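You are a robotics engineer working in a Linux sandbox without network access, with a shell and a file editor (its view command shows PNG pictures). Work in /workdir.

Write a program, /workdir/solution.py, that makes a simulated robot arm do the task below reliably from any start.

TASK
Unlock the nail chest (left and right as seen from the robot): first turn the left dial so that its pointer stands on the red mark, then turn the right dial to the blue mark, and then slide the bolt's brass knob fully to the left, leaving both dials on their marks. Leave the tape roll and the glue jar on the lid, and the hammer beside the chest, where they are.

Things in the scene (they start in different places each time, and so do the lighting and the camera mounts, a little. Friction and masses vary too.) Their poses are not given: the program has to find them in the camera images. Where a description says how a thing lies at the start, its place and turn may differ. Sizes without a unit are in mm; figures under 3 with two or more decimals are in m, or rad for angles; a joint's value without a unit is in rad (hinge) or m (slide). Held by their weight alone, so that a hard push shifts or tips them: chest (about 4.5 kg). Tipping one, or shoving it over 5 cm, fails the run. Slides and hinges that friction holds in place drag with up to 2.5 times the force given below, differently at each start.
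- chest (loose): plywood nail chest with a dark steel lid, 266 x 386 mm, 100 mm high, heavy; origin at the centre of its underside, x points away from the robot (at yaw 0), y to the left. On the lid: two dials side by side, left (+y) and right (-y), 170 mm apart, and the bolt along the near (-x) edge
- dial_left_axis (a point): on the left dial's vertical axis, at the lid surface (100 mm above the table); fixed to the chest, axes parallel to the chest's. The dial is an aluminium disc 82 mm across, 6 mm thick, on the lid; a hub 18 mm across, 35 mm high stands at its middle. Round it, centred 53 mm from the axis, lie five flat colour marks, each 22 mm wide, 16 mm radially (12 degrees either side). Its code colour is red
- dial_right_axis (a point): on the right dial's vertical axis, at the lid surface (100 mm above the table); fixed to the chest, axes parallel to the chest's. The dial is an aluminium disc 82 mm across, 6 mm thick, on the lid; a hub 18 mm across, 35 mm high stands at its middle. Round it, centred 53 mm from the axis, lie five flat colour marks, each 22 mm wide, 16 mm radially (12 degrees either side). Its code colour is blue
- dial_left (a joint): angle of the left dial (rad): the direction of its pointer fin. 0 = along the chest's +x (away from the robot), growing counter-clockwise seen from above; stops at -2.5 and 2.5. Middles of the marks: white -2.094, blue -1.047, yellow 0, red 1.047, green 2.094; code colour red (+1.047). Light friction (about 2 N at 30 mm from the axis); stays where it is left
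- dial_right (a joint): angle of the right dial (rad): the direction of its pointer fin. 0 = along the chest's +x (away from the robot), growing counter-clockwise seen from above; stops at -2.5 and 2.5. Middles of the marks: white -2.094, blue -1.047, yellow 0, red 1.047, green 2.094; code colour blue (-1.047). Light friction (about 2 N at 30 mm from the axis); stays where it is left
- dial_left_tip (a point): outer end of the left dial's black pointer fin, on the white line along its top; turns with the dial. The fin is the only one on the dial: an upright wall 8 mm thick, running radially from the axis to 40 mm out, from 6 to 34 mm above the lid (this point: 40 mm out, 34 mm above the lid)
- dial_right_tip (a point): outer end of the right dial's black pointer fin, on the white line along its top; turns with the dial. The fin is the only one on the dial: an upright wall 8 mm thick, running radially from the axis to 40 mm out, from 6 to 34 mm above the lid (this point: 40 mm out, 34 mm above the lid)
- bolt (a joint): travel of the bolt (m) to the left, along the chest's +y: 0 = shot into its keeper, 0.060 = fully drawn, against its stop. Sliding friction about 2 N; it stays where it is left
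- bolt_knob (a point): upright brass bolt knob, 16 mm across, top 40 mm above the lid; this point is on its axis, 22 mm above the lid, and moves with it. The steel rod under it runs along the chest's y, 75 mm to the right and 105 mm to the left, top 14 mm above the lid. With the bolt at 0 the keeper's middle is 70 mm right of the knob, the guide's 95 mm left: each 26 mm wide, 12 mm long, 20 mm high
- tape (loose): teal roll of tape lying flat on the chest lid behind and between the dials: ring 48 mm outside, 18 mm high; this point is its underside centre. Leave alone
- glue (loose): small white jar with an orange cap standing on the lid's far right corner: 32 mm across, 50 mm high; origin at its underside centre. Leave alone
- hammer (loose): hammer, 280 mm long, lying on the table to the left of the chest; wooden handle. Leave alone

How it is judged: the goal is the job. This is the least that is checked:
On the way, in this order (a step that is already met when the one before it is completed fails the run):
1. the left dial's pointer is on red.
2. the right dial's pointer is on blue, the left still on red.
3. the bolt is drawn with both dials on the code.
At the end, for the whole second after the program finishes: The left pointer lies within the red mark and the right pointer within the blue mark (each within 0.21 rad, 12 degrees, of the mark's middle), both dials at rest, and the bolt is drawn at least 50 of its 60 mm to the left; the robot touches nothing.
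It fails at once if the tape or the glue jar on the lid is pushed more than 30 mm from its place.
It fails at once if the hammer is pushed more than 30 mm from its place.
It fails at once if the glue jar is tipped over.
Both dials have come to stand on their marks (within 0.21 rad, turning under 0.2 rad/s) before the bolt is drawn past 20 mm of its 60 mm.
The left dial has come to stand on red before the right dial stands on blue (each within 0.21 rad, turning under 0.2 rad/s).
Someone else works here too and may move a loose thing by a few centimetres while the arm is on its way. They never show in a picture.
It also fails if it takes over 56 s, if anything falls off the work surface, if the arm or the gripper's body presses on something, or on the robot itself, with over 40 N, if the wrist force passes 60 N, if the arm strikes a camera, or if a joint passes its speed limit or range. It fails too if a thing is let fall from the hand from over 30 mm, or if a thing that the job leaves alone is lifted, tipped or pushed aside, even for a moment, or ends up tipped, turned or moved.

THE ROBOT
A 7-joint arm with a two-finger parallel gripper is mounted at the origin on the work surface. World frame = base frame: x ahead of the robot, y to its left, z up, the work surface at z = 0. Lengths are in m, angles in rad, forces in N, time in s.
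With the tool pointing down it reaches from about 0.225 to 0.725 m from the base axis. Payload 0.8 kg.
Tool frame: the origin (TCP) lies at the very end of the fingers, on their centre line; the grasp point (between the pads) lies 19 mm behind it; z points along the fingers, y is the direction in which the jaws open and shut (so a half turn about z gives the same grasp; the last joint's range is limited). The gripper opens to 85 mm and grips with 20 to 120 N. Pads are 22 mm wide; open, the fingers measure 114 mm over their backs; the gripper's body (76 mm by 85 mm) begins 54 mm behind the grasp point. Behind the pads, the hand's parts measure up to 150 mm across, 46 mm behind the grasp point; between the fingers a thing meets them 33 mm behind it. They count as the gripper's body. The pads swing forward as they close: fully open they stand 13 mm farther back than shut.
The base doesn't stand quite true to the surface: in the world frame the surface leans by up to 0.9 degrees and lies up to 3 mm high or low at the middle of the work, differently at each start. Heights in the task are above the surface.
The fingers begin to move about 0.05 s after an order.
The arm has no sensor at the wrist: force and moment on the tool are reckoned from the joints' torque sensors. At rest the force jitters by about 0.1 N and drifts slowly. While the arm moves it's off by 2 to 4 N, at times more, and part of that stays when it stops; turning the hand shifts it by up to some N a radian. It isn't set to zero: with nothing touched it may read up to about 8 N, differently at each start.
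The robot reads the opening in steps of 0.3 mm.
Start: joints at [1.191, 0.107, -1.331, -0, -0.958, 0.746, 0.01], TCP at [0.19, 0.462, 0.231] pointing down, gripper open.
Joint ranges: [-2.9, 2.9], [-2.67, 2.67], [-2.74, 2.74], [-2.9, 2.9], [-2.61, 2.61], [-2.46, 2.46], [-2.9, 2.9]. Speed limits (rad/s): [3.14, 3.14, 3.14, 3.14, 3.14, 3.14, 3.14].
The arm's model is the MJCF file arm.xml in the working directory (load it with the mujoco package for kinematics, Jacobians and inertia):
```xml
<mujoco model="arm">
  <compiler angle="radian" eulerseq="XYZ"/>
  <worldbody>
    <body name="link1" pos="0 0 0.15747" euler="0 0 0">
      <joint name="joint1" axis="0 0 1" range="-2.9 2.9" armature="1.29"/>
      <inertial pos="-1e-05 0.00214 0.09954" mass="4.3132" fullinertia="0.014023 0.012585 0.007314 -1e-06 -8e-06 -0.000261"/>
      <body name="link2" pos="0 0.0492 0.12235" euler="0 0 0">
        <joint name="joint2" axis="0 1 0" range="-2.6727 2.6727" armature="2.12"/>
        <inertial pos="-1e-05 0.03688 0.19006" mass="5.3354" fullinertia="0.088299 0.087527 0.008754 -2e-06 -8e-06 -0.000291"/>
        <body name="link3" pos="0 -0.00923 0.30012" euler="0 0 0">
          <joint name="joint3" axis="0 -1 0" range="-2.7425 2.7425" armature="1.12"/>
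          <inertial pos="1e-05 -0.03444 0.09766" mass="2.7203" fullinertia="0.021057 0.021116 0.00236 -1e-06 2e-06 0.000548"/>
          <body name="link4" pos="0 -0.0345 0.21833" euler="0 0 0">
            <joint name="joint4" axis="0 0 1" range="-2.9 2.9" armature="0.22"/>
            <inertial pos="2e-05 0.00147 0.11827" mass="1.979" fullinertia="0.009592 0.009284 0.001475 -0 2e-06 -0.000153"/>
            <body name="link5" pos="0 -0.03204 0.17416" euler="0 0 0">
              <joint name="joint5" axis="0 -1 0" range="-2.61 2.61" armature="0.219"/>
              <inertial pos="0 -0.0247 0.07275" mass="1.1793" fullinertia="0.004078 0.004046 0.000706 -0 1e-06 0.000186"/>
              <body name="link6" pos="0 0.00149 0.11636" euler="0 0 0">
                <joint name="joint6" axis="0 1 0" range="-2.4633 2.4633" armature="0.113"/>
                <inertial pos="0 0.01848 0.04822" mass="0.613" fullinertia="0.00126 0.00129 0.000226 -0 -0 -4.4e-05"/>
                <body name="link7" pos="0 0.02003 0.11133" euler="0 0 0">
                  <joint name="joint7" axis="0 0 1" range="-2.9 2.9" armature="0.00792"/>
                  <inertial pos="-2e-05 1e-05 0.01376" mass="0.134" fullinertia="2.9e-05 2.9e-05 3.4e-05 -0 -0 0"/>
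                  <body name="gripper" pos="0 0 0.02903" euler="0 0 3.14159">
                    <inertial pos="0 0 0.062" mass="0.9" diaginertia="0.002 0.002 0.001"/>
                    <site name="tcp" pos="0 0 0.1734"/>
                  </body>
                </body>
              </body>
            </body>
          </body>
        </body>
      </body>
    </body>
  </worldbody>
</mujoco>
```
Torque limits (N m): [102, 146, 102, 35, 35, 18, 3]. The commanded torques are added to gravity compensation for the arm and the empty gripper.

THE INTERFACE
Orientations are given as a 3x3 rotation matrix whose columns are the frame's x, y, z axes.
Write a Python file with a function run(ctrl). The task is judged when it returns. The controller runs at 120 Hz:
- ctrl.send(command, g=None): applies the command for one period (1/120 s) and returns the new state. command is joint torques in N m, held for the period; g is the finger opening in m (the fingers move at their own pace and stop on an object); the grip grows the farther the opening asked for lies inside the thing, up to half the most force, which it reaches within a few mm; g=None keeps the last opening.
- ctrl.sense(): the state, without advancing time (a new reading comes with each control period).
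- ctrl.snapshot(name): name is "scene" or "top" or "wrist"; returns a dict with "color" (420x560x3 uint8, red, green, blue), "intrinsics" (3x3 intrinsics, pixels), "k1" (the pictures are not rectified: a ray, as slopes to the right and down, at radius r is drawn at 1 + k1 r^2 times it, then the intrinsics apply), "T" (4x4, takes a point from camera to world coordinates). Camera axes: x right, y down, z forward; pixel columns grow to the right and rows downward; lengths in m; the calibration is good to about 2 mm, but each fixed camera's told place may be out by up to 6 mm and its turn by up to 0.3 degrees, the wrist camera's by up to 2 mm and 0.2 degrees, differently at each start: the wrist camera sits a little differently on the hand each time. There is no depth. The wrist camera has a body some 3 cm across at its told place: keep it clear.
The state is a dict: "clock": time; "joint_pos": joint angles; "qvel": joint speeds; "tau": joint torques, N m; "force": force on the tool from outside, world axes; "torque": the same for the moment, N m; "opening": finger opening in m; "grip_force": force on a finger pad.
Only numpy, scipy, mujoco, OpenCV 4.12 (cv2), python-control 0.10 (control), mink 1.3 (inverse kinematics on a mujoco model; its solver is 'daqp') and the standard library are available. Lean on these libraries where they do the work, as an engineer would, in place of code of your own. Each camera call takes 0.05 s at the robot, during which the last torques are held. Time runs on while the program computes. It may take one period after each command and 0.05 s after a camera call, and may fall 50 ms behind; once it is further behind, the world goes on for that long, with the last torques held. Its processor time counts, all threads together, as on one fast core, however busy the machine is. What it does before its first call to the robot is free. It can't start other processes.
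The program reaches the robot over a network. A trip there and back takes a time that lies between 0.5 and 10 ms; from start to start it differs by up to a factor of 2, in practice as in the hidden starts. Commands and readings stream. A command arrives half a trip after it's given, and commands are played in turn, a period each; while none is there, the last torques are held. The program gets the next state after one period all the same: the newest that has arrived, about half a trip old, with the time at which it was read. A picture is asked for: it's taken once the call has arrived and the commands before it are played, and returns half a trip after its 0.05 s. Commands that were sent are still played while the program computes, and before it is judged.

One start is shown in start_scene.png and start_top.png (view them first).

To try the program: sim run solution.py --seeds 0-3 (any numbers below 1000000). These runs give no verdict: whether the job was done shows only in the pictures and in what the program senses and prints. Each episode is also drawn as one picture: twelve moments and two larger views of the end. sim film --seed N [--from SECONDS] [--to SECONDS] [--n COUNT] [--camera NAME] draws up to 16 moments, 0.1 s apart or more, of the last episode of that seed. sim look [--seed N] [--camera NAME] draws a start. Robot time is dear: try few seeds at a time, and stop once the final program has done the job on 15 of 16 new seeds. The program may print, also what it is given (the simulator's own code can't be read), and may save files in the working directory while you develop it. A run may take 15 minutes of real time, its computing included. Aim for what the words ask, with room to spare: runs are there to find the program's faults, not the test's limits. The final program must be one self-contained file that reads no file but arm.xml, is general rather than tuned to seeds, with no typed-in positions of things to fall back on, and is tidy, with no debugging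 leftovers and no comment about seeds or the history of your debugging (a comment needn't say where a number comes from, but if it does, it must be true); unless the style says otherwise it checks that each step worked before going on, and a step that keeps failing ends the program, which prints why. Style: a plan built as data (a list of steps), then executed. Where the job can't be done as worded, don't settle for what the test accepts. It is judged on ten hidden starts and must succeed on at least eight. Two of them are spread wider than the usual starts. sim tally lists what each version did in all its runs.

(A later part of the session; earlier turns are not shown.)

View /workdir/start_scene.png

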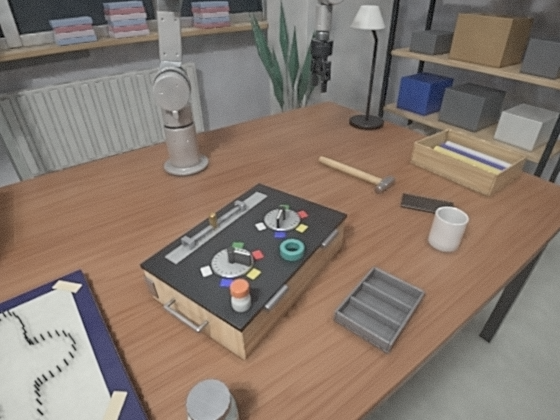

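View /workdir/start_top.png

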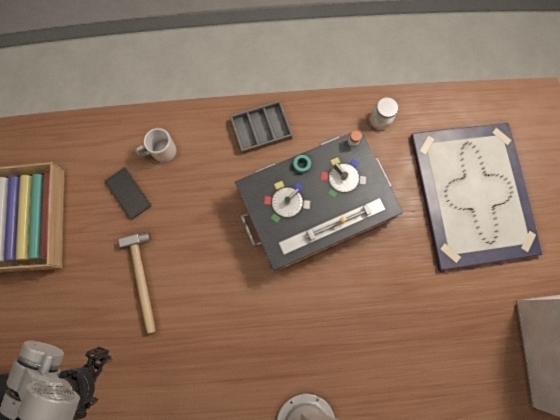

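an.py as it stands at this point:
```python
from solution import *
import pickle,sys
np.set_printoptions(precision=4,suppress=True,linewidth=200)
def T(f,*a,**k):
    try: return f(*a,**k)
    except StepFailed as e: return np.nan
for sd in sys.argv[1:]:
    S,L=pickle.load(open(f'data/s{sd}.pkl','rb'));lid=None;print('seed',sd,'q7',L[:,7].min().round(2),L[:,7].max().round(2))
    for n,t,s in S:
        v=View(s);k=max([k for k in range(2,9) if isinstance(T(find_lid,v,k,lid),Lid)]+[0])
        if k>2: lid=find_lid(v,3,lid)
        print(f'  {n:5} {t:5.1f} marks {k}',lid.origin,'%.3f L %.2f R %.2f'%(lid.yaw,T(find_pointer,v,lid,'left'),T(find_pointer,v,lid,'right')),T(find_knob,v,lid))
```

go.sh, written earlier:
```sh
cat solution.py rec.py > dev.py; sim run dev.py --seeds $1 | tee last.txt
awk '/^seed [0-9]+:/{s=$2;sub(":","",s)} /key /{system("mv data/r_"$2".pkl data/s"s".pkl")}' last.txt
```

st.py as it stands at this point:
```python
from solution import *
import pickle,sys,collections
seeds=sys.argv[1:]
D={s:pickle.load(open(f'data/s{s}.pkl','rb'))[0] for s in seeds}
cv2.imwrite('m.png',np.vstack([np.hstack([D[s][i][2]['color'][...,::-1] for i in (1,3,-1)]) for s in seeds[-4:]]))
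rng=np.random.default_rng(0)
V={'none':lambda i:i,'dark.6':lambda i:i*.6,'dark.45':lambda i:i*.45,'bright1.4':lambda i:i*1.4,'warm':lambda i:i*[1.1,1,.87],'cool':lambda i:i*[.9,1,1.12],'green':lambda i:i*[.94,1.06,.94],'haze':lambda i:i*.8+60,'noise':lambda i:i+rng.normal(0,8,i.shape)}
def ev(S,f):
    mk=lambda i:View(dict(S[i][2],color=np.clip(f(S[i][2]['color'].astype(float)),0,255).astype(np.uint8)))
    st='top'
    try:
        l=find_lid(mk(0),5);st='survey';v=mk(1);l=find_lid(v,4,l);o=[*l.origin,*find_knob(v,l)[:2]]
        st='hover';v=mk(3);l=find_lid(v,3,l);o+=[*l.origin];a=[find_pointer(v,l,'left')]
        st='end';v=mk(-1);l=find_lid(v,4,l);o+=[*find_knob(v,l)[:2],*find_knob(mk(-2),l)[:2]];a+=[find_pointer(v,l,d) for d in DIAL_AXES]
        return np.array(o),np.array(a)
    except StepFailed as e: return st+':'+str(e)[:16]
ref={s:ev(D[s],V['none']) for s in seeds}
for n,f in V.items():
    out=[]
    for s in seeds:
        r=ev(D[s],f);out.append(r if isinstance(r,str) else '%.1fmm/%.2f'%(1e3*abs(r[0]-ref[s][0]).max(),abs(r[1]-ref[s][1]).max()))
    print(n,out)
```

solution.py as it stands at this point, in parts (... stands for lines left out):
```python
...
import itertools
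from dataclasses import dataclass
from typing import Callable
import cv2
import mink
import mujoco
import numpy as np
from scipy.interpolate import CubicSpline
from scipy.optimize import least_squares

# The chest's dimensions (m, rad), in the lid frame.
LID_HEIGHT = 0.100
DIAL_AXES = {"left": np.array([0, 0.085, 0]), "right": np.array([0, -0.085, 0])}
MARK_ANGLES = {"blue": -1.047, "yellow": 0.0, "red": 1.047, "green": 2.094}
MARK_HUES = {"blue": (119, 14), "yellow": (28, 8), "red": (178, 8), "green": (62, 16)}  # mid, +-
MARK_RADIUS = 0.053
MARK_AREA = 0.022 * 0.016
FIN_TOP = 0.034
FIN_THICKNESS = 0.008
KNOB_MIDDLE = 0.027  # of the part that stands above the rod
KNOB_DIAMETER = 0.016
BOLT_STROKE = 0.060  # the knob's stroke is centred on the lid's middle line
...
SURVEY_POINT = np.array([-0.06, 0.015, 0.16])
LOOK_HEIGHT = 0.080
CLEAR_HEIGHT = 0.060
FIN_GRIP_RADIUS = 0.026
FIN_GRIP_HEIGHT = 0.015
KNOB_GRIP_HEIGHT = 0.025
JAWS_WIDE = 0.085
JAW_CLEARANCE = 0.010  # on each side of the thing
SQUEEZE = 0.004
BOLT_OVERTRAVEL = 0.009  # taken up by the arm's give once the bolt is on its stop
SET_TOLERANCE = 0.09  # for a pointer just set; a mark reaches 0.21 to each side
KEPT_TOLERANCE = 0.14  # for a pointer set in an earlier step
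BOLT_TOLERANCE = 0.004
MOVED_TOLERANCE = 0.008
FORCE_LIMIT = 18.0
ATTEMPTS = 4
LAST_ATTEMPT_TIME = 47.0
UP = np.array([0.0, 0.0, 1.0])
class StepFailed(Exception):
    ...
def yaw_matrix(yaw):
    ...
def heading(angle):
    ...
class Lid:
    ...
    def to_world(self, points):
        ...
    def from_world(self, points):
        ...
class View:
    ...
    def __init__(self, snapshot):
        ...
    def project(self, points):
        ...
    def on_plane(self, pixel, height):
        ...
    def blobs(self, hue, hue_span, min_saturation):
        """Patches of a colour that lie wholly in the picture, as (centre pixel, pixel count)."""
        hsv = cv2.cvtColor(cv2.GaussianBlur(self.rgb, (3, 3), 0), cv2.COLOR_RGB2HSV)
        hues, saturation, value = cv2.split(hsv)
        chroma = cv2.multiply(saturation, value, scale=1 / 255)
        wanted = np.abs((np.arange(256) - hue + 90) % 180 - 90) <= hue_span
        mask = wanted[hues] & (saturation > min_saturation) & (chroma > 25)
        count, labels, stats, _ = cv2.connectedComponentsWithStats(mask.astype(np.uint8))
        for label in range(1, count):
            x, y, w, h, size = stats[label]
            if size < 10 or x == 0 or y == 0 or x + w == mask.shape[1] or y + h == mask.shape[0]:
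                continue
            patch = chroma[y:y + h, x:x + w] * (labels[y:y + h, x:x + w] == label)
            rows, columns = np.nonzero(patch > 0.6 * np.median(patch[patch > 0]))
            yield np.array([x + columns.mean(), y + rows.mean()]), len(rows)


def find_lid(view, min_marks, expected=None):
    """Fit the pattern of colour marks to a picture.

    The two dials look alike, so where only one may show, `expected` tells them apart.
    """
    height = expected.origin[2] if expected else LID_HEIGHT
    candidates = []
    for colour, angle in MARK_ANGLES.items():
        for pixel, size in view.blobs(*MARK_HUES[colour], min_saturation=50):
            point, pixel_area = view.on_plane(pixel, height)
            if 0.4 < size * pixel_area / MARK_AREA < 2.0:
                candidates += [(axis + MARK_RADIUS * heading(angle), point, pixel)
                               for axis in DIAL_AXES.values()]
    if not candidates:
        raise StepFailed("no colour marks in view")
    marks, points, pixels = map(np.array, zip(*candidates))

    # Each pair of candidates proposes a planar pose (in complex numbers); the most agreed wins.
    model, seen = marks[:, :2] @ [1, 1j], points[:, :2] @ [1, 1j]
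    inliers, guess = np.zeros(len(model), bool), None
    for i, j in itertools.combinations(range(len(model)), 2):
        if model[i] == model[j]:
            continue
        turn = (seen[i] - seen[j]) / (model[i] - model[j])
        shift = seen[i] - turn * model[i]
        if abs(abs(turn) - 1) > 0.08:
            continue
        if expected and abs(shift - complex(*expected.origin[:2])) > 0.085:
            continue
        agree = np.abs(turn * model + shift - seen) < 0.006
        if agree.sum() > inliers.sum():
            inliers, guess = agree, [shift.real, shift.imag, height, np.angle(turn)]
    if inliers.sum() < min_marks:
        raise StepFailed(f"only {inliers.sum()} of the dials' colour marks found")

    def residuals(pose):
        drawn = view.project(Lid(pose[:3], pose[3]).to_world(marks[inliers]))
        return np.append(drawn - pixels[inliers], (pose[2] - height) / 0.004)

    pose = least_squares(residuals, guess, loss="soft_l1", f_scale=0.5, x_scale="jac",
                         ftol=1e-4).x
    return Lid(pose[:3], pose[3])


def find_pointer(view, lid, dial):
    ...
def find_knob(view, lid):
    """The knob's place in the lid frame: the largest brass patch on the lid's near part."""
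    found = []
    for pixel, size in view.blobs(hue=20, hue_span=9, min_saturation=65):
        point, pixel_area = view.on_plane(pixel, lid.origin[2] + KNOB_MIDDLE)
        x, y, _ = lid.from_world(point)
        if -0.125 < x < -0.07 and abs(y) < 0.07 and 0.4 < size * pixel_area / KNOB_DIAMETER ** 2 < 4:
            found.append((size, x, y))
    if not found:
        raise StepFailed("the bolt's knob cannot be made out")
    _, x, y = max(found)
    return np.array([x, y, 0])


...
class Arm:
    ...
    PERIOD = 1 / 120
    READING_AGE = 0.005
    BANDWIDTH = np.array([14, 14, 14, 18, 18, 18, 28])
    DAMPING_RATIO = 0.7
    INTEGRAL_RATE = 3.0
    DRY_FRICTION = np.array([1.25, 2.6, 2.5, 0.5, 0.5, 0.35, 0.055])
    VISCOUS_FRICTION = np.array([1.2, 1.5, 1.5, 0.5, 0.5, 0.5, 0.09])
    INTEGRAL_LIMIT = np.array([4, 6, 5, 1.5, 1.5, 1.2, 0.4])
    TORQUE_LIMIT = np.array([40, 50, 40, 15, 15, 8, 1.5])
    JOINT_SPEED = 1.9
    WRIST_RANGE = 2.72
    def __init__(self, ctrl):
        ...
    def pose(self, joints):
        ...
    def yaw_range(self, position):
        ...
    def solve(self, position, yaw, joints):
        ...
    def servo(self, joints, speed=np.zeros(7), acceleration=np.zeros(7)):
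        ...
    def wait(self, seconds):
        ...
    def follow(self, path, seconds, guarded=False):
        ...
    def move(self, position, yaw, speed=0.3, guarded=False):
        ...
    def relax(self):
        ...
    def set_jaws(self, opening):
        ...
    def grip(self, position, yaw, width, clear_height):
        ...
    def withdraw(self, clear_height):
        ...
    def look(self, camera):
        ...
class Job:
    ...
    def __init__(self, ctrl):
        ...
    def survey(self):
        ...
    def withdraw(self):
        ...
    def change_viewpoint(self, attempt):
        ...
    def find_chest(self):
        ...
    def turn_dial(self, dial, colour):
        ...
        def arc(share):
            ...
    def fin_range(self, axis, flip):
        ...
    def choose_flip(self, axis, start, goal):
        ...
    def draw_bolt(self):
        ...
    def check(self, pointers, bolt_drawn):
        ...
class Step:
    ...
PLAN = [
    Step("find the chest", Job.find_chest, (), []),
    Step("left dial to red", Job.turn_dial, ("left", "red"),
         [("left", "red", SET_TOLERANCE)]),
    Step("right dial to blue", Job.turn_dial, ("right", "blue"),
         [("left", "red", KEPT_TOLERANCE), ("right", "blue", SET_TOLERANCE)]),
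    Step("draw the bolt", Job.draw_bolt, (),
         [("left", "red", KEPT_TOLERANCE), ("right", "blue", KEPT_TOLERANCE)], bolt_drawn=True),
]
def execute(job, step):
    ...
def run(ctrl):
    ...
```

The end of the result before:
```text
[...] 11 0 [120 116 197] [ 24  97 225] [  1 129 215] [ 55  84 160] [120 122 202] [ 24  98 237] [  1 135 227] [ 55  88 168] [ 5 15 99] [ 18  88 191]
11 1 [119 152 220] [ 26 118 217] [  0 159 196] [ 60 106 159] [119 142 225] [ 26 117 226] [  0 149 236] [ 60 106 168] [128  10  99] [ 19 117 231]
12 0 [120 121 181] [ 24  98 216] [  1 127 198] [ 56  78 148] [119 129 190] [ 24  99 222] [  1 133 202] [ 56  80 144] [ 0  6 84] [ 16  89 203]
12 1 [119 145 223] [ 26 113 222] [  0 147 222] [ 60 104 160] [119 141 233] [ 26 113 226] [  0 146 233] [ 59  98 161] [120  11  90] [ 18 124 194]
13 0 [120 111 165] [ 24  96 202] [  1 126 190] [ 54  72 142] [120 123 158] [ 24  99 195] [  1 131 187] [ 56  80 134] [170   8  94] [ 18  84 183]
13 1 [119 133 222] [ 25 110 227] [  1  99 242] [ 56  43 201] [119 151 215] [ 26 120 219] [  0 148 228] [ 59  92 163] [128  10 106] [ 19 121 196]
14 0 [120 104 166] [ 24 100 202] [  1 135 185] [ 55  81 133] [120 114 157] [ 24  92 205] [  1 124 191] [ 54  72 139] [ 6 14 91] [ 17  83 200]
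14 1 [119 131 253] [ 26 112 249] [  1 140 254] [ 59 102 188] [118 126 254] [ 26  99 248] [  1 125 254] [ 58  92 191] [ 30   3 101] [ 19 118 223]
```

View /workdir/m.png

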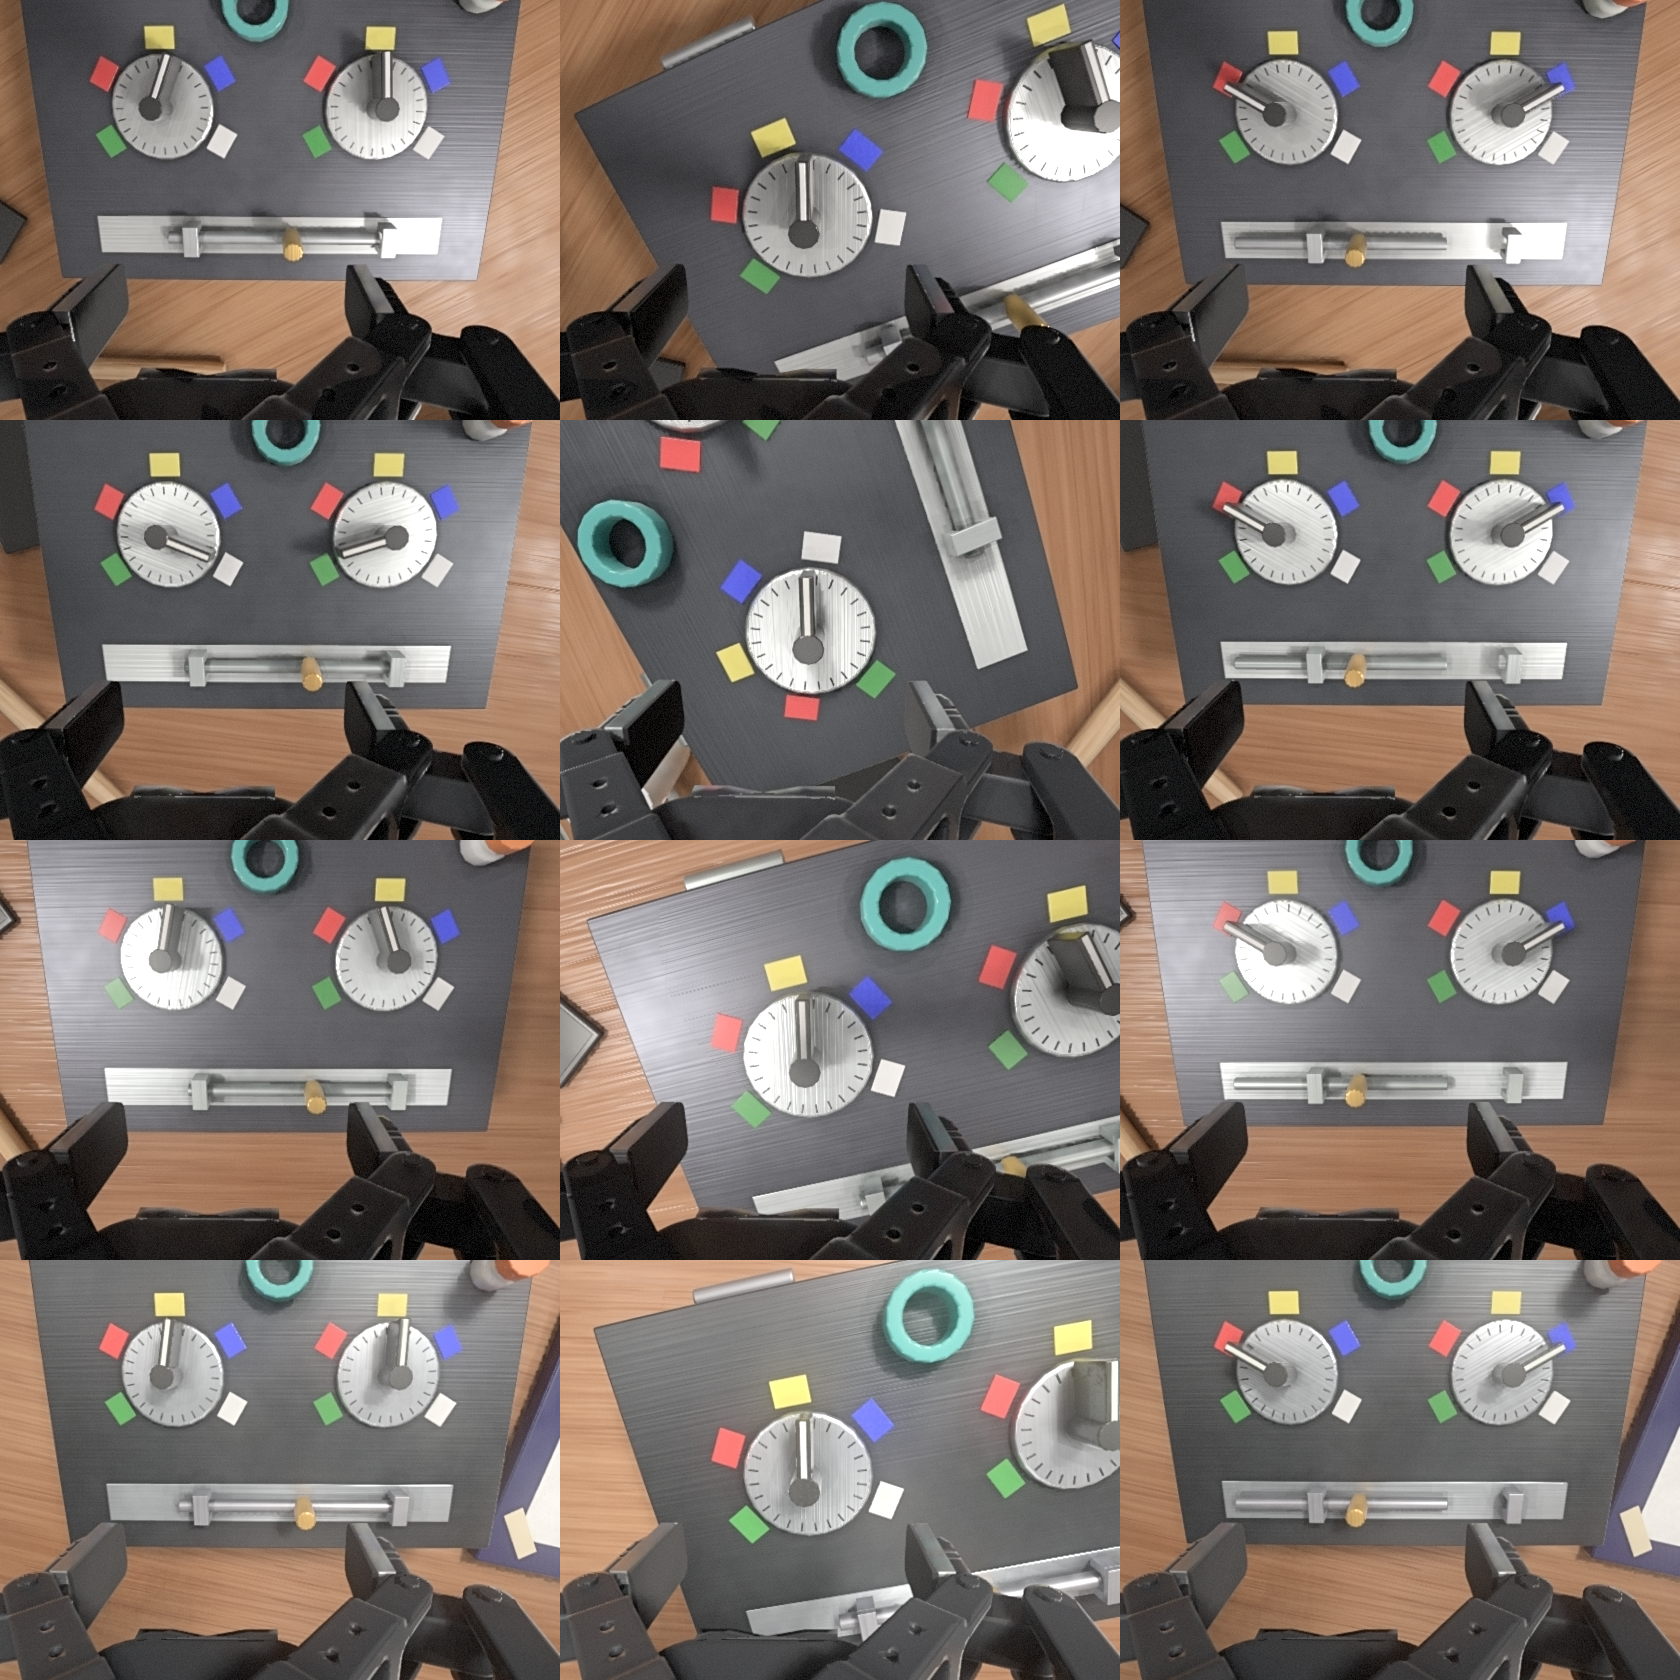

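```bash
cd /workdir; sed -i 's/"yellow": (28, 8), "red": (178, 8), "green": (62, 16)/"yellow": (27, 8), "red": (179, 8), "green": (58, 16)/; s/min_saturation=50/min_saturation=38/; s/hue=20, hue_span=9/hue=19, hue_span=9/' solution.py
python3 st.py 3 4 10 11 12 13 14
cat > inj1.py <<'E'

_run=run
def run(ctrl):
    n=[0]
    class C:
        sense=staticmethod(ctrl.sense);send=staticmethod(ctrl.send)
        def snapshot(s,name):
            r=dict(ctrl.snapshot(name));r['T']=np.array(r['T']);n[0]+=1
            if n[0]==1: r['T'][:2,3]+=[-.02,.04]
            elif n[0]<=4: r['T'][:2,3]+=[.017,.012]
            return r
    _run(C())
E
cat > inj2.py <<'E'

def _cf(self,axis,start,goal):
    if not hasattr(self,'u%d'%(axis[1]>0)):
        setattr(self,'u%d'%(axis[1]>0),1)
        for f in (np.pi,-np.pi):
            lo,hi=self.fin_range(axis,f)
            if lo<start<hi: return f
    return _o(self,axis,start,goal)
_o=Job.choose_flip;Job.choose_flip=_cf
E
cat solution.py inj1.py > t1.py; cat solution.py inj2.py > t2.py; sim run t1.py --seeds 10; sim run t2.py --seeds 12
```

```text
none ['0.0mm/0.00', '0.0mm/0.00', '0.0mm/0.00', '0.0mm/0.00', '0.0mm/0.00', '0.0mm/0.00', '0.0mm/0.00']
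dark.6 ['0.1mm/0.00', '0.4mm/0.00', '0.3mm/0.00', '0.6mm/0.00', '0.1mm/0.00', '0.5mm/0.01', '0.1mm/0.00']
dark.45 ['0.8mm/0.00', '3.2mm/0.00', 'top:only 3 of the di', '3.0mm/0.00', '0.5mm/0.00', '1.2mm/0.02', 'top:only 4 of the di']
bright1.4 ['1.7mm/0.00', 'top:only 4 of the di', '5.2mm/0.00', 'top:only 4 of the di', '1.0mm/0.00', '1.1mm/0.02', '1.6mm/0.01']
warm ['2.5mm/0.00', '1.8mm/0.00', '1.4mm/0.00', '1.3mm/0.00', '3.0mm/0.01', '1.8mm/0.03', "survey:the bolt's knob "]
cool ['3.0mm/0.01', "survey:the bolt's knob ", '2.5mm/0.01', '2.3mm/0.00', '2.6mm/0.01', '3.8mm/0.04', '3.5mm/0.01']
green ['0.6mm/0.00', '2.4mm/0.00', '4.3mm/0.00', '0.4mm/0.00', '0.4mm/0.00', '1.3mm/0.00', '0.4mm/0.00']
haze ['2.0mm/0.00', '2.5mm/0.00', '0.7mm/0.00', '2.3mm/0.00', '1.4mm/0.00', '2.0mm/0.01', '1.5mm/0.00']
noise ['0.3mm/0.00', '0.2mm/0.00', '0.2mm/0.00', '0.2mm/0.00', '0.2mm/0.00', '0.3mm/0.01', '0.4mm/0.00']
seed 10: ran (30.12 s)
  peaks (forces smoothed over 0.04 s; joint_speed as a share of its limit): {'wrist_N': 8.35, 'joint_speed': 0.6}
  printed:
    find the chest: done (lid at [ 0.6251 -0.051   0.1005], yaw -0.162)
    left dial to red: done (lid at [ 0.6081 -0.0629  0.1009], yaw -0.164; left pointer -0.024 rad from red)
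    right dial to blue: done (lid at [ 0.6081 -0.0631  0.1016], yaw -0.163; left pointer -0.027 rad from red; right pointer +0.031 rad from blue)
    draw the bolt: done (lid at [ 0.608  -0.0631  0.1017], yaw -0.163; left pointer -0.028 rad from red; right pointer +0.033 rad from blue; bolt drawn 59.3 mm)
    The chest is unlocked.
seed 10 drawn, picture: /workdir/pics/film_15_10.png
1 run
seed 12: ran (48.58 s)
  peaks (forces smoothed over 0.04 s; joint_speed as a share of its limit): {'wrist_N': 5.74, 'joint_speed': 0.6}
  printed:
    find the chest: done (lid at [0.6462 0.1754 0.1036], yaw 0.143)
    left dial to red: attempt 1 failed: left pointer -1.227 rad from red
    left dial to red: done (lid at [0.6462 0.1756 0.1041], yaw 0.141; left pointer +0.009 rad from red)
    right dial to blue: attempt 1 failed: right pointer +1.489 rad from blue
    right dial to blue: done (lid at [0.6463 0.1755 0.1043], yaw 0.143; left pointer +0.006 rad from red; right pointer -0.001 rad from blue)
    draw the bolt: done (lid at [0.6463 0.1755 0.1043], yaw 0.143; left pointer +0.007 rad from red; right pointer +0.001 rad from blue; bolt drawn 60.4 mm)
    The chest is unlocked.
seed 12 drawn, picture: /workdir/pics/film_16_12.png
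1 run
```

```bash
cd /workdir; sed -i 's/patch > 0.6 \* np.median(patch\[patch > 0\])/patch > 0.5 * np.percentile(patch[patch > 0], 90)/' solution.py; grep -n percentile solution.py
python3 st.py 3 4 10 11 12 13 14; python3 an.py 4 11 13 14 | awk 'NR%12<4||NR%12>10'
python3 - <<'E'
from solution import *
import pickle
for s in (3,4,10,11,12,13,14):
    S=pickle.load(open(f'data/s{s}.pkl','rb'))[0]
    v=View(S[0][2]);l=find_lid(v,5);o=[]
    for c in MARK_ANGLES:
        for p,n in v.blobs(*MARK_HUES[c],38):
            P,a=v.on_plane(p,.1)
            if np.linalg.norm(P-l.origin)<.15:o.append((c[0],round(float(n*a/MARK_AREA),2)))
    print(s,o)
E
```

```text
121:            rows, columns = np.nonzero(patch > 0.5 * np.percentile(patch[patch > 0], 90))
none ['0.0mm/0.00', '0.0mm/0.00', '0.0mm/0.00', '0.0mm/0.00', '0.0mm/0.00', '0.0mm/0.00', '0.0mm/0.00']
dark.6 ['0.1mm/0.00', '0.1mm/0.00', '0.2mm/0.00', '0.1mm/0.00', '0.1mm/0.00', '0.6mm/0.01', '0.1mm/0.00']
dark.45 ['0.4mm/0.00', '1.7mm/0.00', 'top:only 3 of the di', '1.3mm/0.00', '0.6mm/0.00', '0.9mm/0.02', 'top:only 4 of the di']
bright1.4 ['1.7mm/0.00', '6.0mm/0.00', '5.2mm/0.00', '3.7mm/0.00', '1.1mm/0.00', '1.1mm/0.03', '1.6mm/0.01']
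warm ['1.2mm/0.00', '1.3mm/0.00', '1.0mm/0.00', '1.0mm/0.00', '0.8mm/0.00', '1.4mm/0.01', "survey:the bolt's knob "]
cool ['2.6mm/0.01', '1.6mm/0.01', '3.0mm/0.01', '0.8mm/0.01', '2.7mm/0.01', '3.5mm/0.05', '3.5mm/0.01']
green ['0.4mm/0.00', '1.7mm/0.00', '4.3mm/0.00', '0.6mm/0.00', '0.3mm/0.00', '1.0mm/0.01', '0.3mm/0.00']
haze ['1.7mm/0.00', '1.1mm/0.00', '1.6mm/0.00', '0.7mm/0.00', '1.6mm/0.00', '1.6mm/0.01', '1.5mm/0.00']
noise ['0.1mm/0.00', '0.2mm/0.00', '0.2mm/0.00', '0.2mm/0.00', '0.1mm/0.00', '0.2mm/0.00', '0.2mm/0.00']
seed 4 q7 -0.9 1.39
  top     0.2 marks 8 [ 0.5764 -0.089   0.0997] -0.601 L -0.81 R 1.22 [-0.1066 -0.0226  0.    ]
  wrist   2.9 marks 8 [ 0.5824 -0.0881  0.1024] -0.594 L -0.81 R 1.22 [-0.11   -0.0245  0.    ]
  wrist  22.1 marks 0 [ 0.5825 -0.0882  0.1033] -0.594 L nan R nan [-0.1104 -0.0234  0.    ]
  wrist  27.7 marks 8 [ 0.5825 -0.0882  0.1032] -0.594 L 1.03 R -1.03 [-0.1086  0.0303  0.    ]
seed 11 q7 -0.31 1.47
  top     0.2 marks 8 [0.5522 0.0353 0.0996] -0.532 L -0.38 R 0.10 [-0.1078 -0.0172  0.    ]
  wrist   2.6 marks 8 [0.5579 0.0359 0.0981] -0.536 L -0.39 R 0.10 [-0.1098 -0.0193  0.    ]
  wrist  19.6 marks 0 [0.5581 0.0359 0.0987] -0.535 L nan R nan [-0.1096 -0.0186  0.    ]
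  wrist  25.1 marks 8 [0.5581 0.0359 0.0987] -0.536 L 1.05 R -1.04 [-0.1082  0.0299  0.    ]
seed 13 q7 -0.76 0.96
  top     0.2 marks 8 [0.5629 0.0668 0.1005] 0.013 L -0.21 R 0.37 [-0.1086 -0.031   0.    ]
  wrist   2.5 marks 8 [0.5588 0.0633 0.1021] 0.014 L -0.24 R 0.37 [-0.1079 -0.029   0.    ]
  wrist  19.6 marks 0 [0.5589 0.0632 0.1025] 0.015 L nan R nan [-0.1103 -0.0279  0.    ]
  wrist  25.3 marks 8 [0.5589 0.0632 0.1025] 0.016 L 1.02 R -1.04 [-0.1082  0.0306  0.    ]
seed 14 q7 -1.29 0.46
  top     0.2 marks 8 [ 0.5432 -0.1142  0.1006] 0.239 L nan R nan [-0.1095 -0.02    0.    ]
  wrist   3.0 marks 8 [ 0.5443 -0.1188  0.1025] 0.235 L -0.19 R 0.01 [-0.1076 -0.0198  0.    ]
  wrist  19.6 marks 0 [ 0.5445 -0.1188  0.1031] 0.235 L nan R nan [-0.1088 -0.0199  0.    ]
  wrist  25.2 marks 8 [ 0.5445 -0.1188  0.103 ] 0.236 L 1.05 R -1.05 [-0.1074  0.0301  0.    ]
3 [('b', 1.13), ('b', 1.09), ('y', 1.42), ('y', 1.54), ('r', 1.42), ('r', 1.31), ('g', 1.12), ('g', 1.17)]
4 [('b', 1.15), ('b', 1.15), ('y', 1.55), ('y', 1.42), ('r', 1.39), ('r', 1.4), ('g', 1.16), ('g', 1.14)]
10 [('b', 1.14), ('b', 1.11), ('y', 1.29), ('y', 1.35), ('r', 1.4), ('r', 1.31), ('g', 0.86), ('g', 0.83)]
11 [('b', 1.16), ('b', 1.17), ('y', 1.49), ('y', 1.42), ('r', 1.42), ('r', 1.49), ('g', 1.19), ('g', 1.19)]
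12 [('b', 1.22), ('b', 1.17), ('y', 1.39), ('y', 1.38), ('r', 1.38), ('r', 1.31), ('g', 0.92), ('g', 0.97)]
13 [('b', 1.18), ('b', 1.18), ('y', 1.35), ('y', 1.41), ('r', 1.24), ('r', 1.37), ('g', 0.74), ('g', 0.68)]
14 [('b', 1.07), ('b', 1.07), ('y', 1.37), ('y', 1.4), ('r', 1.32), ('r', 1.26), ('g', 0.7), ('g', 0.86)]
```

```bash
cd /workdir; sed -i 's/MARK_AREA < 2.0/MARK_AREA < 2.4/' solution.py; sed -i 's/n\[0\]<=4/n[0]<=5/; s/\[.017,.012\]/[.014,.015]/' inj1.py; cat solution.py inj1.py > t1.py; sim run t1.py --seeds 10
```

```text
seed 10: ran (37.6 s)
  peaks (forces smoothed over 0.04 s; joint_speed as a share of its limit): {'wrist_N': 20.89, 'joint_speed': 0.6}
  printed:
    find the chest: done (lid at [ 0.6221 -0.048   0.1004], yaw -0.162)
    left dial to red: attempt 1 failed: the hand met 18 N of resistance
    left dial to red: done (lid at [ 0.6081 -0.0628  0.1007], yaw -0.164; left pointer -0.023 rad from red)
    right dial to blue: done (lid at [ 0.6081 -0.063   0.1015], yaw -0.163; left pointer -0.025 rad from red; right pointer +0.027 rad from blue)
    draw the bolt: done (lid at [ 0.6081 -0.063   0.1016], yaw -0.162; left pointer -0.028 rad from red; right pointer +0.025 rad from blue; bolt drawn 59.7 mm)
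    The chest is unlocked.
seed 10 drawn, picture: /workdir/pics/film_17_10.png
1 run
```

```bash
cd /workdir; md5sum solution.py; for r in 100-103 104-107; do sim run solution.py --seeds $r | tee -a final.txt | grep -v -e 'printed' -e 'dial to .*: done' | sed 's/(forces.*limit)//'; done
```

```text
4642a2c815ca0058330c10bf881639ce  solution.py
seed 100: ran (30.48 s)
  peaks : {'wrist_N': 6.58, 'joint_speed': 0.6}
    find the chest: done (lid at [ 0.6455 -0.0232  0.1001], yaw -0.626)
    draw the bolt: done (lid at [ 0.6456 -0.0233  0.1008], yaw -0.625; left pointer -0.015 rad from red; right pointer +0.011 rad from blue; bolt drawn 60.9 mm)
    The chest is unlocked.
seed 101: ran (30.24 s)
  peaks : {'wrist_N': 5.56, 'joint_speed': 0.6}
    find the chest: done (lid at [ 0.6631 -0.0987  0.1024], yaw -0.006)
    draw the bolt: done (lid at [ 0.6633 -0.0987  0.1034], yaw -0.006; left pointer +0.008 rad from red; right pointer -0.005 rad from blue; bolt drawn 59.9 mm)
    The chest is unlocked.
seed 102: ran (26.42 s)
  peaks : {'wrist_N': 8.7, 'joint_speed': 0.59}
    find the chest: done (lid at [0.5903 0.1117 0.0986], yaw -0.062)
    draw the bolt: done (lid at [0.5905 0.1117 0.0989], yaw -0.062; left pointer -0.008 rad from red; right pointer +0.013 rad from blue; bolt drawn 59.5 mm)
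    The chest is unlocked.
seed 103: ran (31.06 s)
  peaks : {'wrist_N': 5.88, 'joint_speed': 0.6}
    find the chest: done (lid at [ 0.6045 -0.0851  0.0991], yaw -0.139)
    draw the bolt: done (lid at [ 0.6047 -0.0852  0.0999], yaw -0.138; left pointer -0.007 rad from red; right pointer +0.002 rad from blue; bolt drawn 60.0 mm)
    The chest is unlocked.
seed 100 drawn, picture: /workdir/pics/film_21_100.png
seed 101 drawn, picture: /workdir/pics/film_21_101.png
seed 102 drawn, picture: /workdir/pics/film_21_102.png
seed 103 drawn, picture: /workdir/pics/film_21_103.png
4 run
seed 104: ran (29.86 s)
  peaks : {'wrist_N': 7.02, 'joint_speed': 0.6}
    find the chest: done (lid at [ 0.6002 -0.0117  0.1003], yaw -0.368)
    draw the bolt: done (lid at [ 0.6004 -0.0118  0.101 ], yaw -0.369; left pointer -0.019 rad from red; right pointer +0.027 rad from blue; bolt drawn 59.7 mm)
    The chest is unlocked.
seed 105: ran (29.72 s)
  peaks : {'wrist_N': 6.99, 'joint_speed': 0.6}
    find the chest: done (lid at [ 0.5574 -0.0114  0.1041], yaw -0.318)
    draw the bolt: done (lid at [ 0.5575 -0.0114  0.1048], yaw -0.318; left pointer -0.018 rad from red; right pointer +0.015 rad from blue; bolt drawn 60.8 mm)
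    The chest is unlocked.
seed 106: ran (26.36 s)
  peaks : {'wrist_N': 7.33, 'joint_speed': 0.59}
    find the chest: done (lid at [ 0.5879 -0.078   0.1014], yaw 0.088)
    draw the bolt: done (lid at [ 0.588  -0.078   0.1016], yaw 0.089; left pointer -0.002 rad from red; right pointer -0.008 rad from blue; bolt drawn 60.4 mm)
    The chest is unlocked.
seed 107: ran (26.68 s)
  peaks : {'wrist_N': 6.41, 'joint_speed': 0.59}
    find the chest: done (lid at [ 0.5934 -0.0172  0.1003], yaw -0.012)
    draw the bolt: done (lid at [ 0.5936 -0.0172  0.1012], yaw -0.012; left pointer -0.008 rad from red; right pointer +0.013 rad from blue; bolt drawn 61.0 mm)
    The chest is unlocked.
seed 104 drawn, picture: /workdir/pics/film_25_104.png
seed 105 drawn, picture: /workdir/pics/film_25_105.png
seed 106 drawn, picture: /workdir/pics/film_25_106.png
seed 107 drawn, picture: /workdir/pics/film_25_107.png
4 run
```

```bash
cd /workdir; for r in 108-111 112-115; do sim run solution.py --seeds $r | tee -a final.txt | grep -v -e 'printed' -e 'dial to .*: done' | sed 's/(forces.*limit)//'; done; md5sum solution.py
python3 - <<'E'
import cv2,glob,numpy as np
for name,rg in (('m',range(100,108)),('n',range(108,116))):
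    t=[]
    for s in rg:
        i=cv2.imread(glob.glob(f'pics/film_*_{s}.png')[0])
        c=lambda y,x:cv2.resize(i[y+55:y+205,x+55:x+235],(324,270),interpolation=cv2.INTER_CUBIC)
        r=np.hstack([c(0,0),c(450,900),cv2.resize(i[675:1035,60:540],(360,270),interpolation=cv2.INTER_AREA)])
        cv2.putText(r,str(s),(5,22),0,.7,(0,255,255),2);t.append(r)
    cv2.imwrite(name+'.png',np.vstack([np.hstack(t[k:k+2]) for k in range(0,8,2)]))
E
```

View /workdir/m.png

View /workdir/n.png

```text
seed 108: ran (29.41 s)
  peaks : {'wrist_N': 5.98, 'joint_speed': 0.6}
    find the chest: done (lid at [ 0.6322 -0.0658  0.1034], yaw 0.118)
    draw the bolt: done (lid at [ 0.6323 -0.0659  0.104 ], yaw 0.118; left pointer +0.008 rad from red; right pointer -0.009 rad from blue; bolt drawn 59.5 mm)
    The chest is unlocked.
seed 109: ran (32.19 s)
  peaks : {'wrist_N': 5.56, 'joint_speed': 0.6}
    find the chest: done (lid at [0.5802 0.1393 0.1027], yaw -0.084)
    draw the bolt: done (lid at [0.5803 0.1394 0.1035], yaw -0.084; left pointer +0.011 rad from red; right pointer +0.003 rad from blue; bolt drawn 60.5 mm)
    The chest is unlocked.
seed 110: ran (29.08 s)
  peaks : {'wrist_N': 5.6, 'joint_speed': 0.6}
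    find the chest: done (lid at [ 0.5381 -0.0413  0.1022], yaw 0.236)
    draw the bolt: done (lid at [ 0.5381 -0.0412  0.1026], yaw 0.235; left pointer +0.014 rad from red; right pointer -0.008 rad from blue; bolt drawn 59.6 mm)
    The chest is unlocked.
seed 111: ran (29.75 s)
  peaks : {'wrist_N': 6.81, 'joint_speed': 0.6}
    find the chest: done (lid at [ 0.5881 -0.0422  0.104 ], yaw -0.100)
    draw the bolt: done (lid at [ 0.5882 -0.0422  0.1048], yaw -0.100; left pointer +0.001 rad from red; right pointer +0.006 rad from blue; bolt drawn 60.4 mm)
    The chest is unlocked.
seed 108 drawn, picture: /workdir/pics/film_29_108.png
seed 109 drawn, picture: /workdir/pics/film_29_109.png
seed 110 drawn, picture: /workdir/pics/film_29_110.png
seed 111 drawn, picture: /workdir/pics/film_29_111.png
4 run
seed 112: ran (31.78 s)
  peaks : {'wrist_N': 7.14, 'joint_speed': 0.6}
    find the chest: done (lid at [ 0.6417 -0.0069  0.1005], yaw -0.199)
    draw the bolt: done (lid at [ 0.6418 -0.0069  0.1011], yaw -0.199; left pointer +0.011 rad from red; right pointer -0.005 rad from blue; bolt drawn 60.0 mm)
    The chest is unlocked.
seed 113: ran (29.64 s)
  peaks : {'wrist_N': 7.19, 'joint_speed': 0.6}
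    find the chest: done (lid at [ 0.6413 -0.039   0.1031], yaw 0.164)
    draw the bolt: done (lid at [ 0.6415 -0.039   0.1039], yaw 0.164; left pointer -0.006 rad from red; right pointer +0.010 rad from blue; bolt drawn 60.1 mm)
    The chest is unlocked.
seed 114: ran (32.13 s)
  peaks : {'wrist_N': 7.18, 'joint_speed': 0.6}
    find the chest: done (lid at [ 0.5812 -0.1505  0.1006], yaw -0.043)
    draw the bolt: done (lid at [ 0.5814 -0.1505  0.1011], yaw -0.044; left pointer +0.012 rad from red; right pointer -0.004 rad from blue; bolt drawn 60.6 mm)
    The chest is unlocked.
seed 115: ran (28.94 s)
  peaks : {'wrist_N': 7.87, 'joint_speed': 0.6}
    find the chest: done (lid at [ 0.5831 -0.0342  0.0987], yaw 0.191)
    draw the bolt: done (lid at [ 0.5832 -0.0342  0.0992], yaw 0.192; left pointer -0.005 rad from red; right pointer +0.010 rad from blue; bolt drawn 60.2 mm)
    The chest is unlocked.
seed 112 drawn, picture: /workdir/pics/film_33_112.png
seed 113 drawn, picture: /workdir/pics/film_33_113.png
seed 114 drawn, picture: /workdir/pics/film_33_114.png
seed 115 drawn, picture: /workdir/pics/film_33_115.png
4 run
4642a2c815ca0058330c10bf881639ce  solution.py
```

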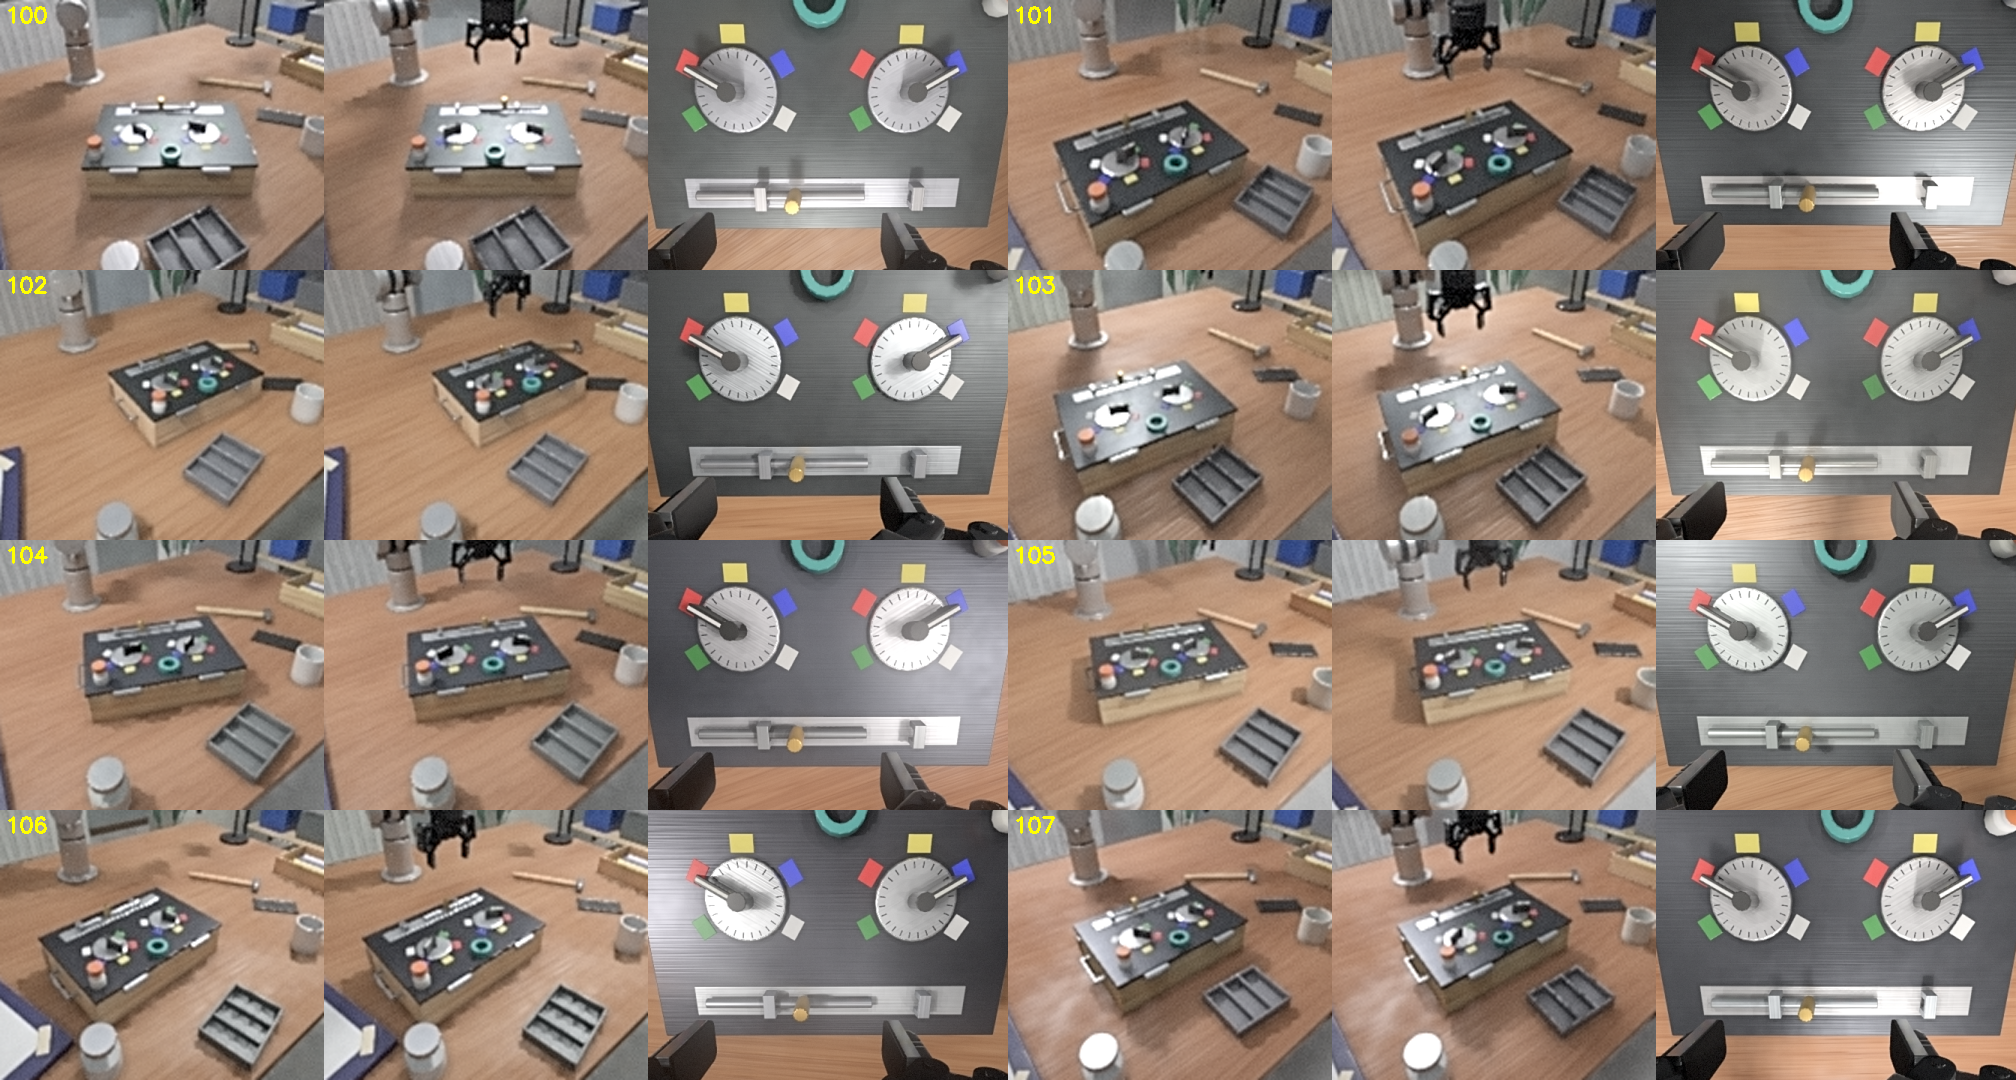

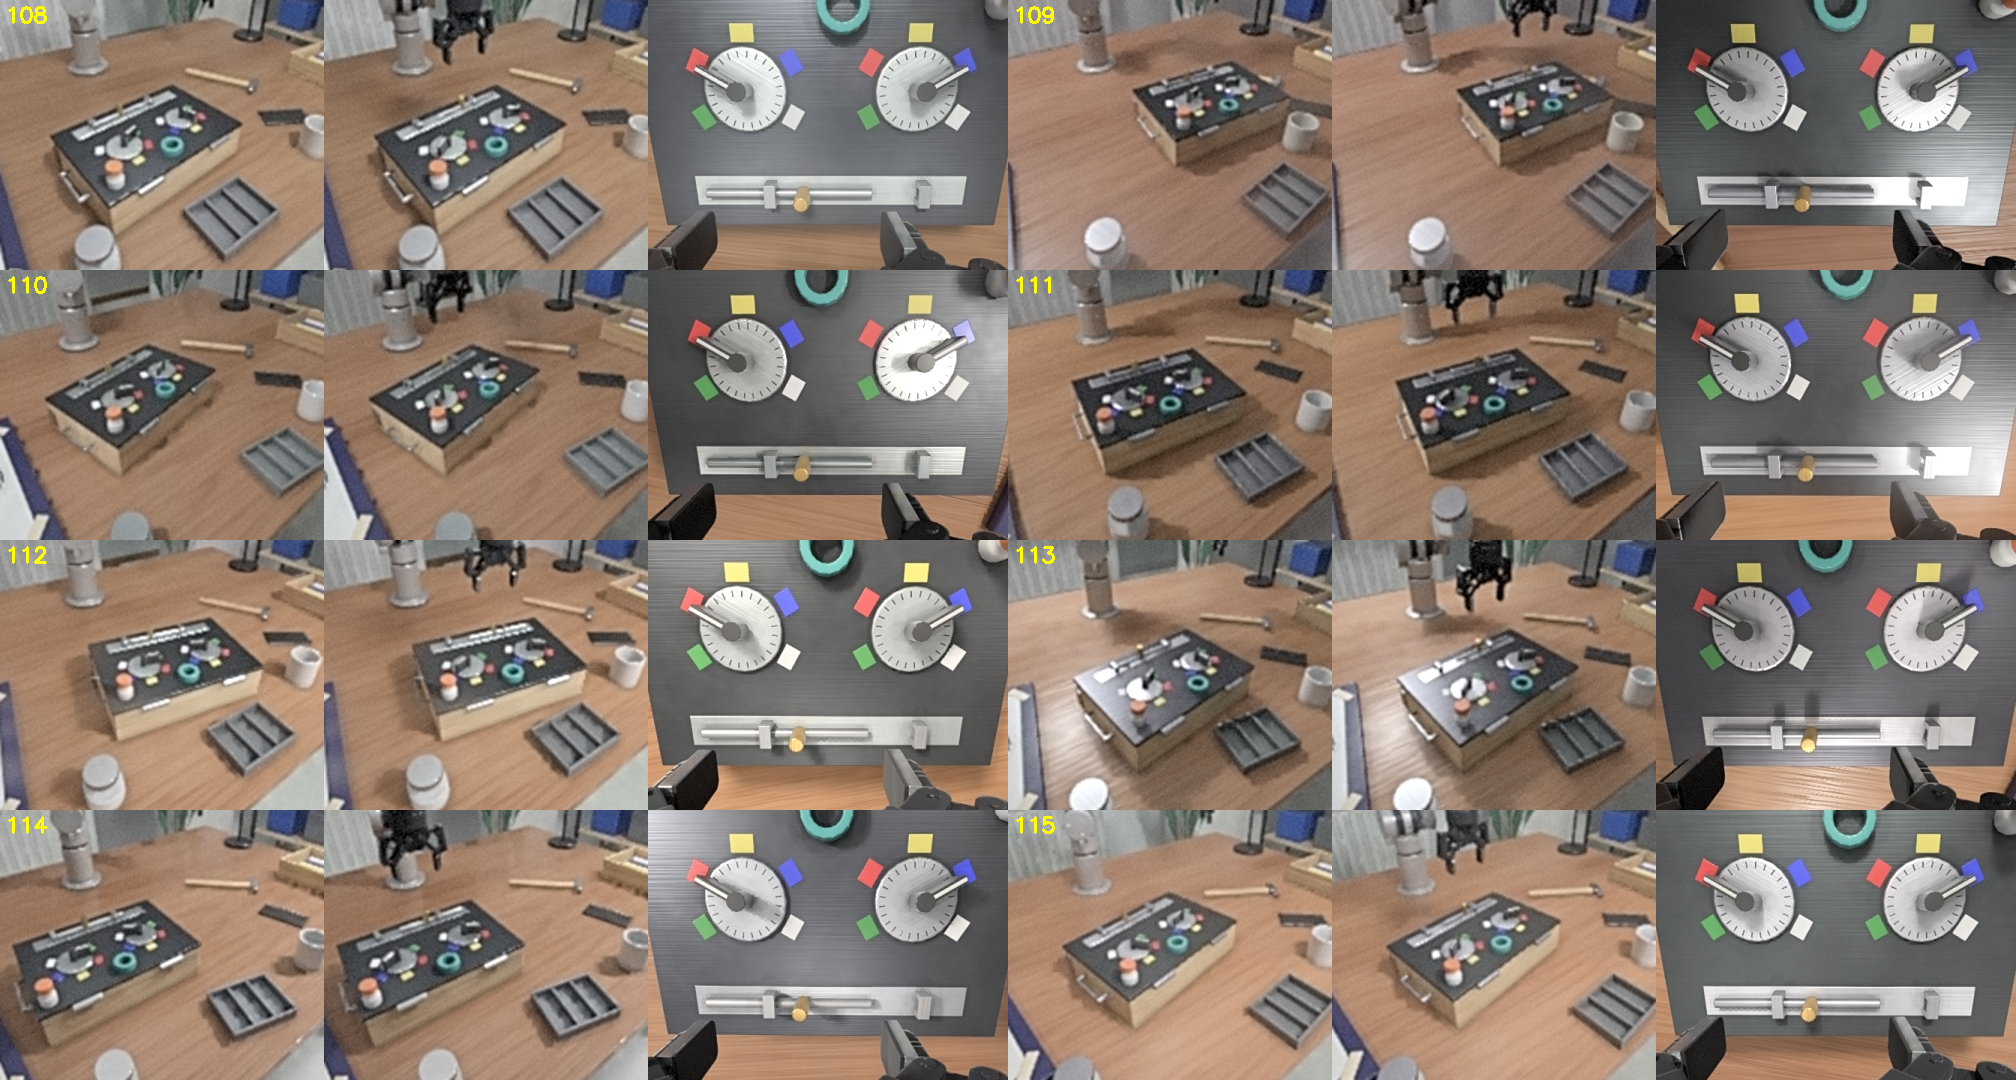

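```bash
cd /workdir; grep -c unlocked final.txt; grep -c failed final.txt; sim tally; mkdir -p dev; mv a.py an.py core.py dev.py go.sh inj?.py t?.py pl.py st.py rec.py probe?.py m.png n.png last.txt final.txt data dev/; rm -rf __pycache__; grep -n -i -E 'seed|pickle|open\(|debug' solution.py; md5sum solution.py; ls
```

```text
16
0
version 1, probe0.py: 5 runs, on seeds 0-4; peak wrist force 2 N, highest fall 0 mm, largest shift of a thing to be left alone 0 mm
version 2, probe1.py: 2 runs, on seeds 3-4; peak wrist force 2 N, highest fall 0 mm, largest shift of a thing to be left alone 0 mm
version 3, dev.py: 2 runs, on seeds 3-4; peak wrist force 6 N, highest fall 0 mm, largest shift of a thing to be left alone 0 mm
version 4, dev.py: 5 runs, on seeds 10-14; peak wrist force 8 N, highest fall 0 mm, largest shift of a thing to be left alone 0 mm
version 5, t1.py: 1 runs, on seeds 10; peak wrist force 8 N, highest fall 0 mm, largest shift of a thing to be left alone 0 mm
version 6, t2.py: 1 runs, on seeds 12; peak wrist force 6 N, highest fall 0 mm, largest shift of a thing to be left alone 0 mm
version 7, t1.py: 1 runs, on seeds 10; peak wrist force 21 N, highest fall 0 mm, largest shift of a thing to be left alone 0 mm
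version 8, solution.py as it stands: 16 runs, on seeds 100-115; peak wrist force 9 N, highest fall 0 mm, largest shift of a thing to be left alone 0 mm
4642a2c815ca0058330c10bf881639ce  solution.py
arm.xml
dev
pics
solution.py
start_scene.png
start_top.png
```

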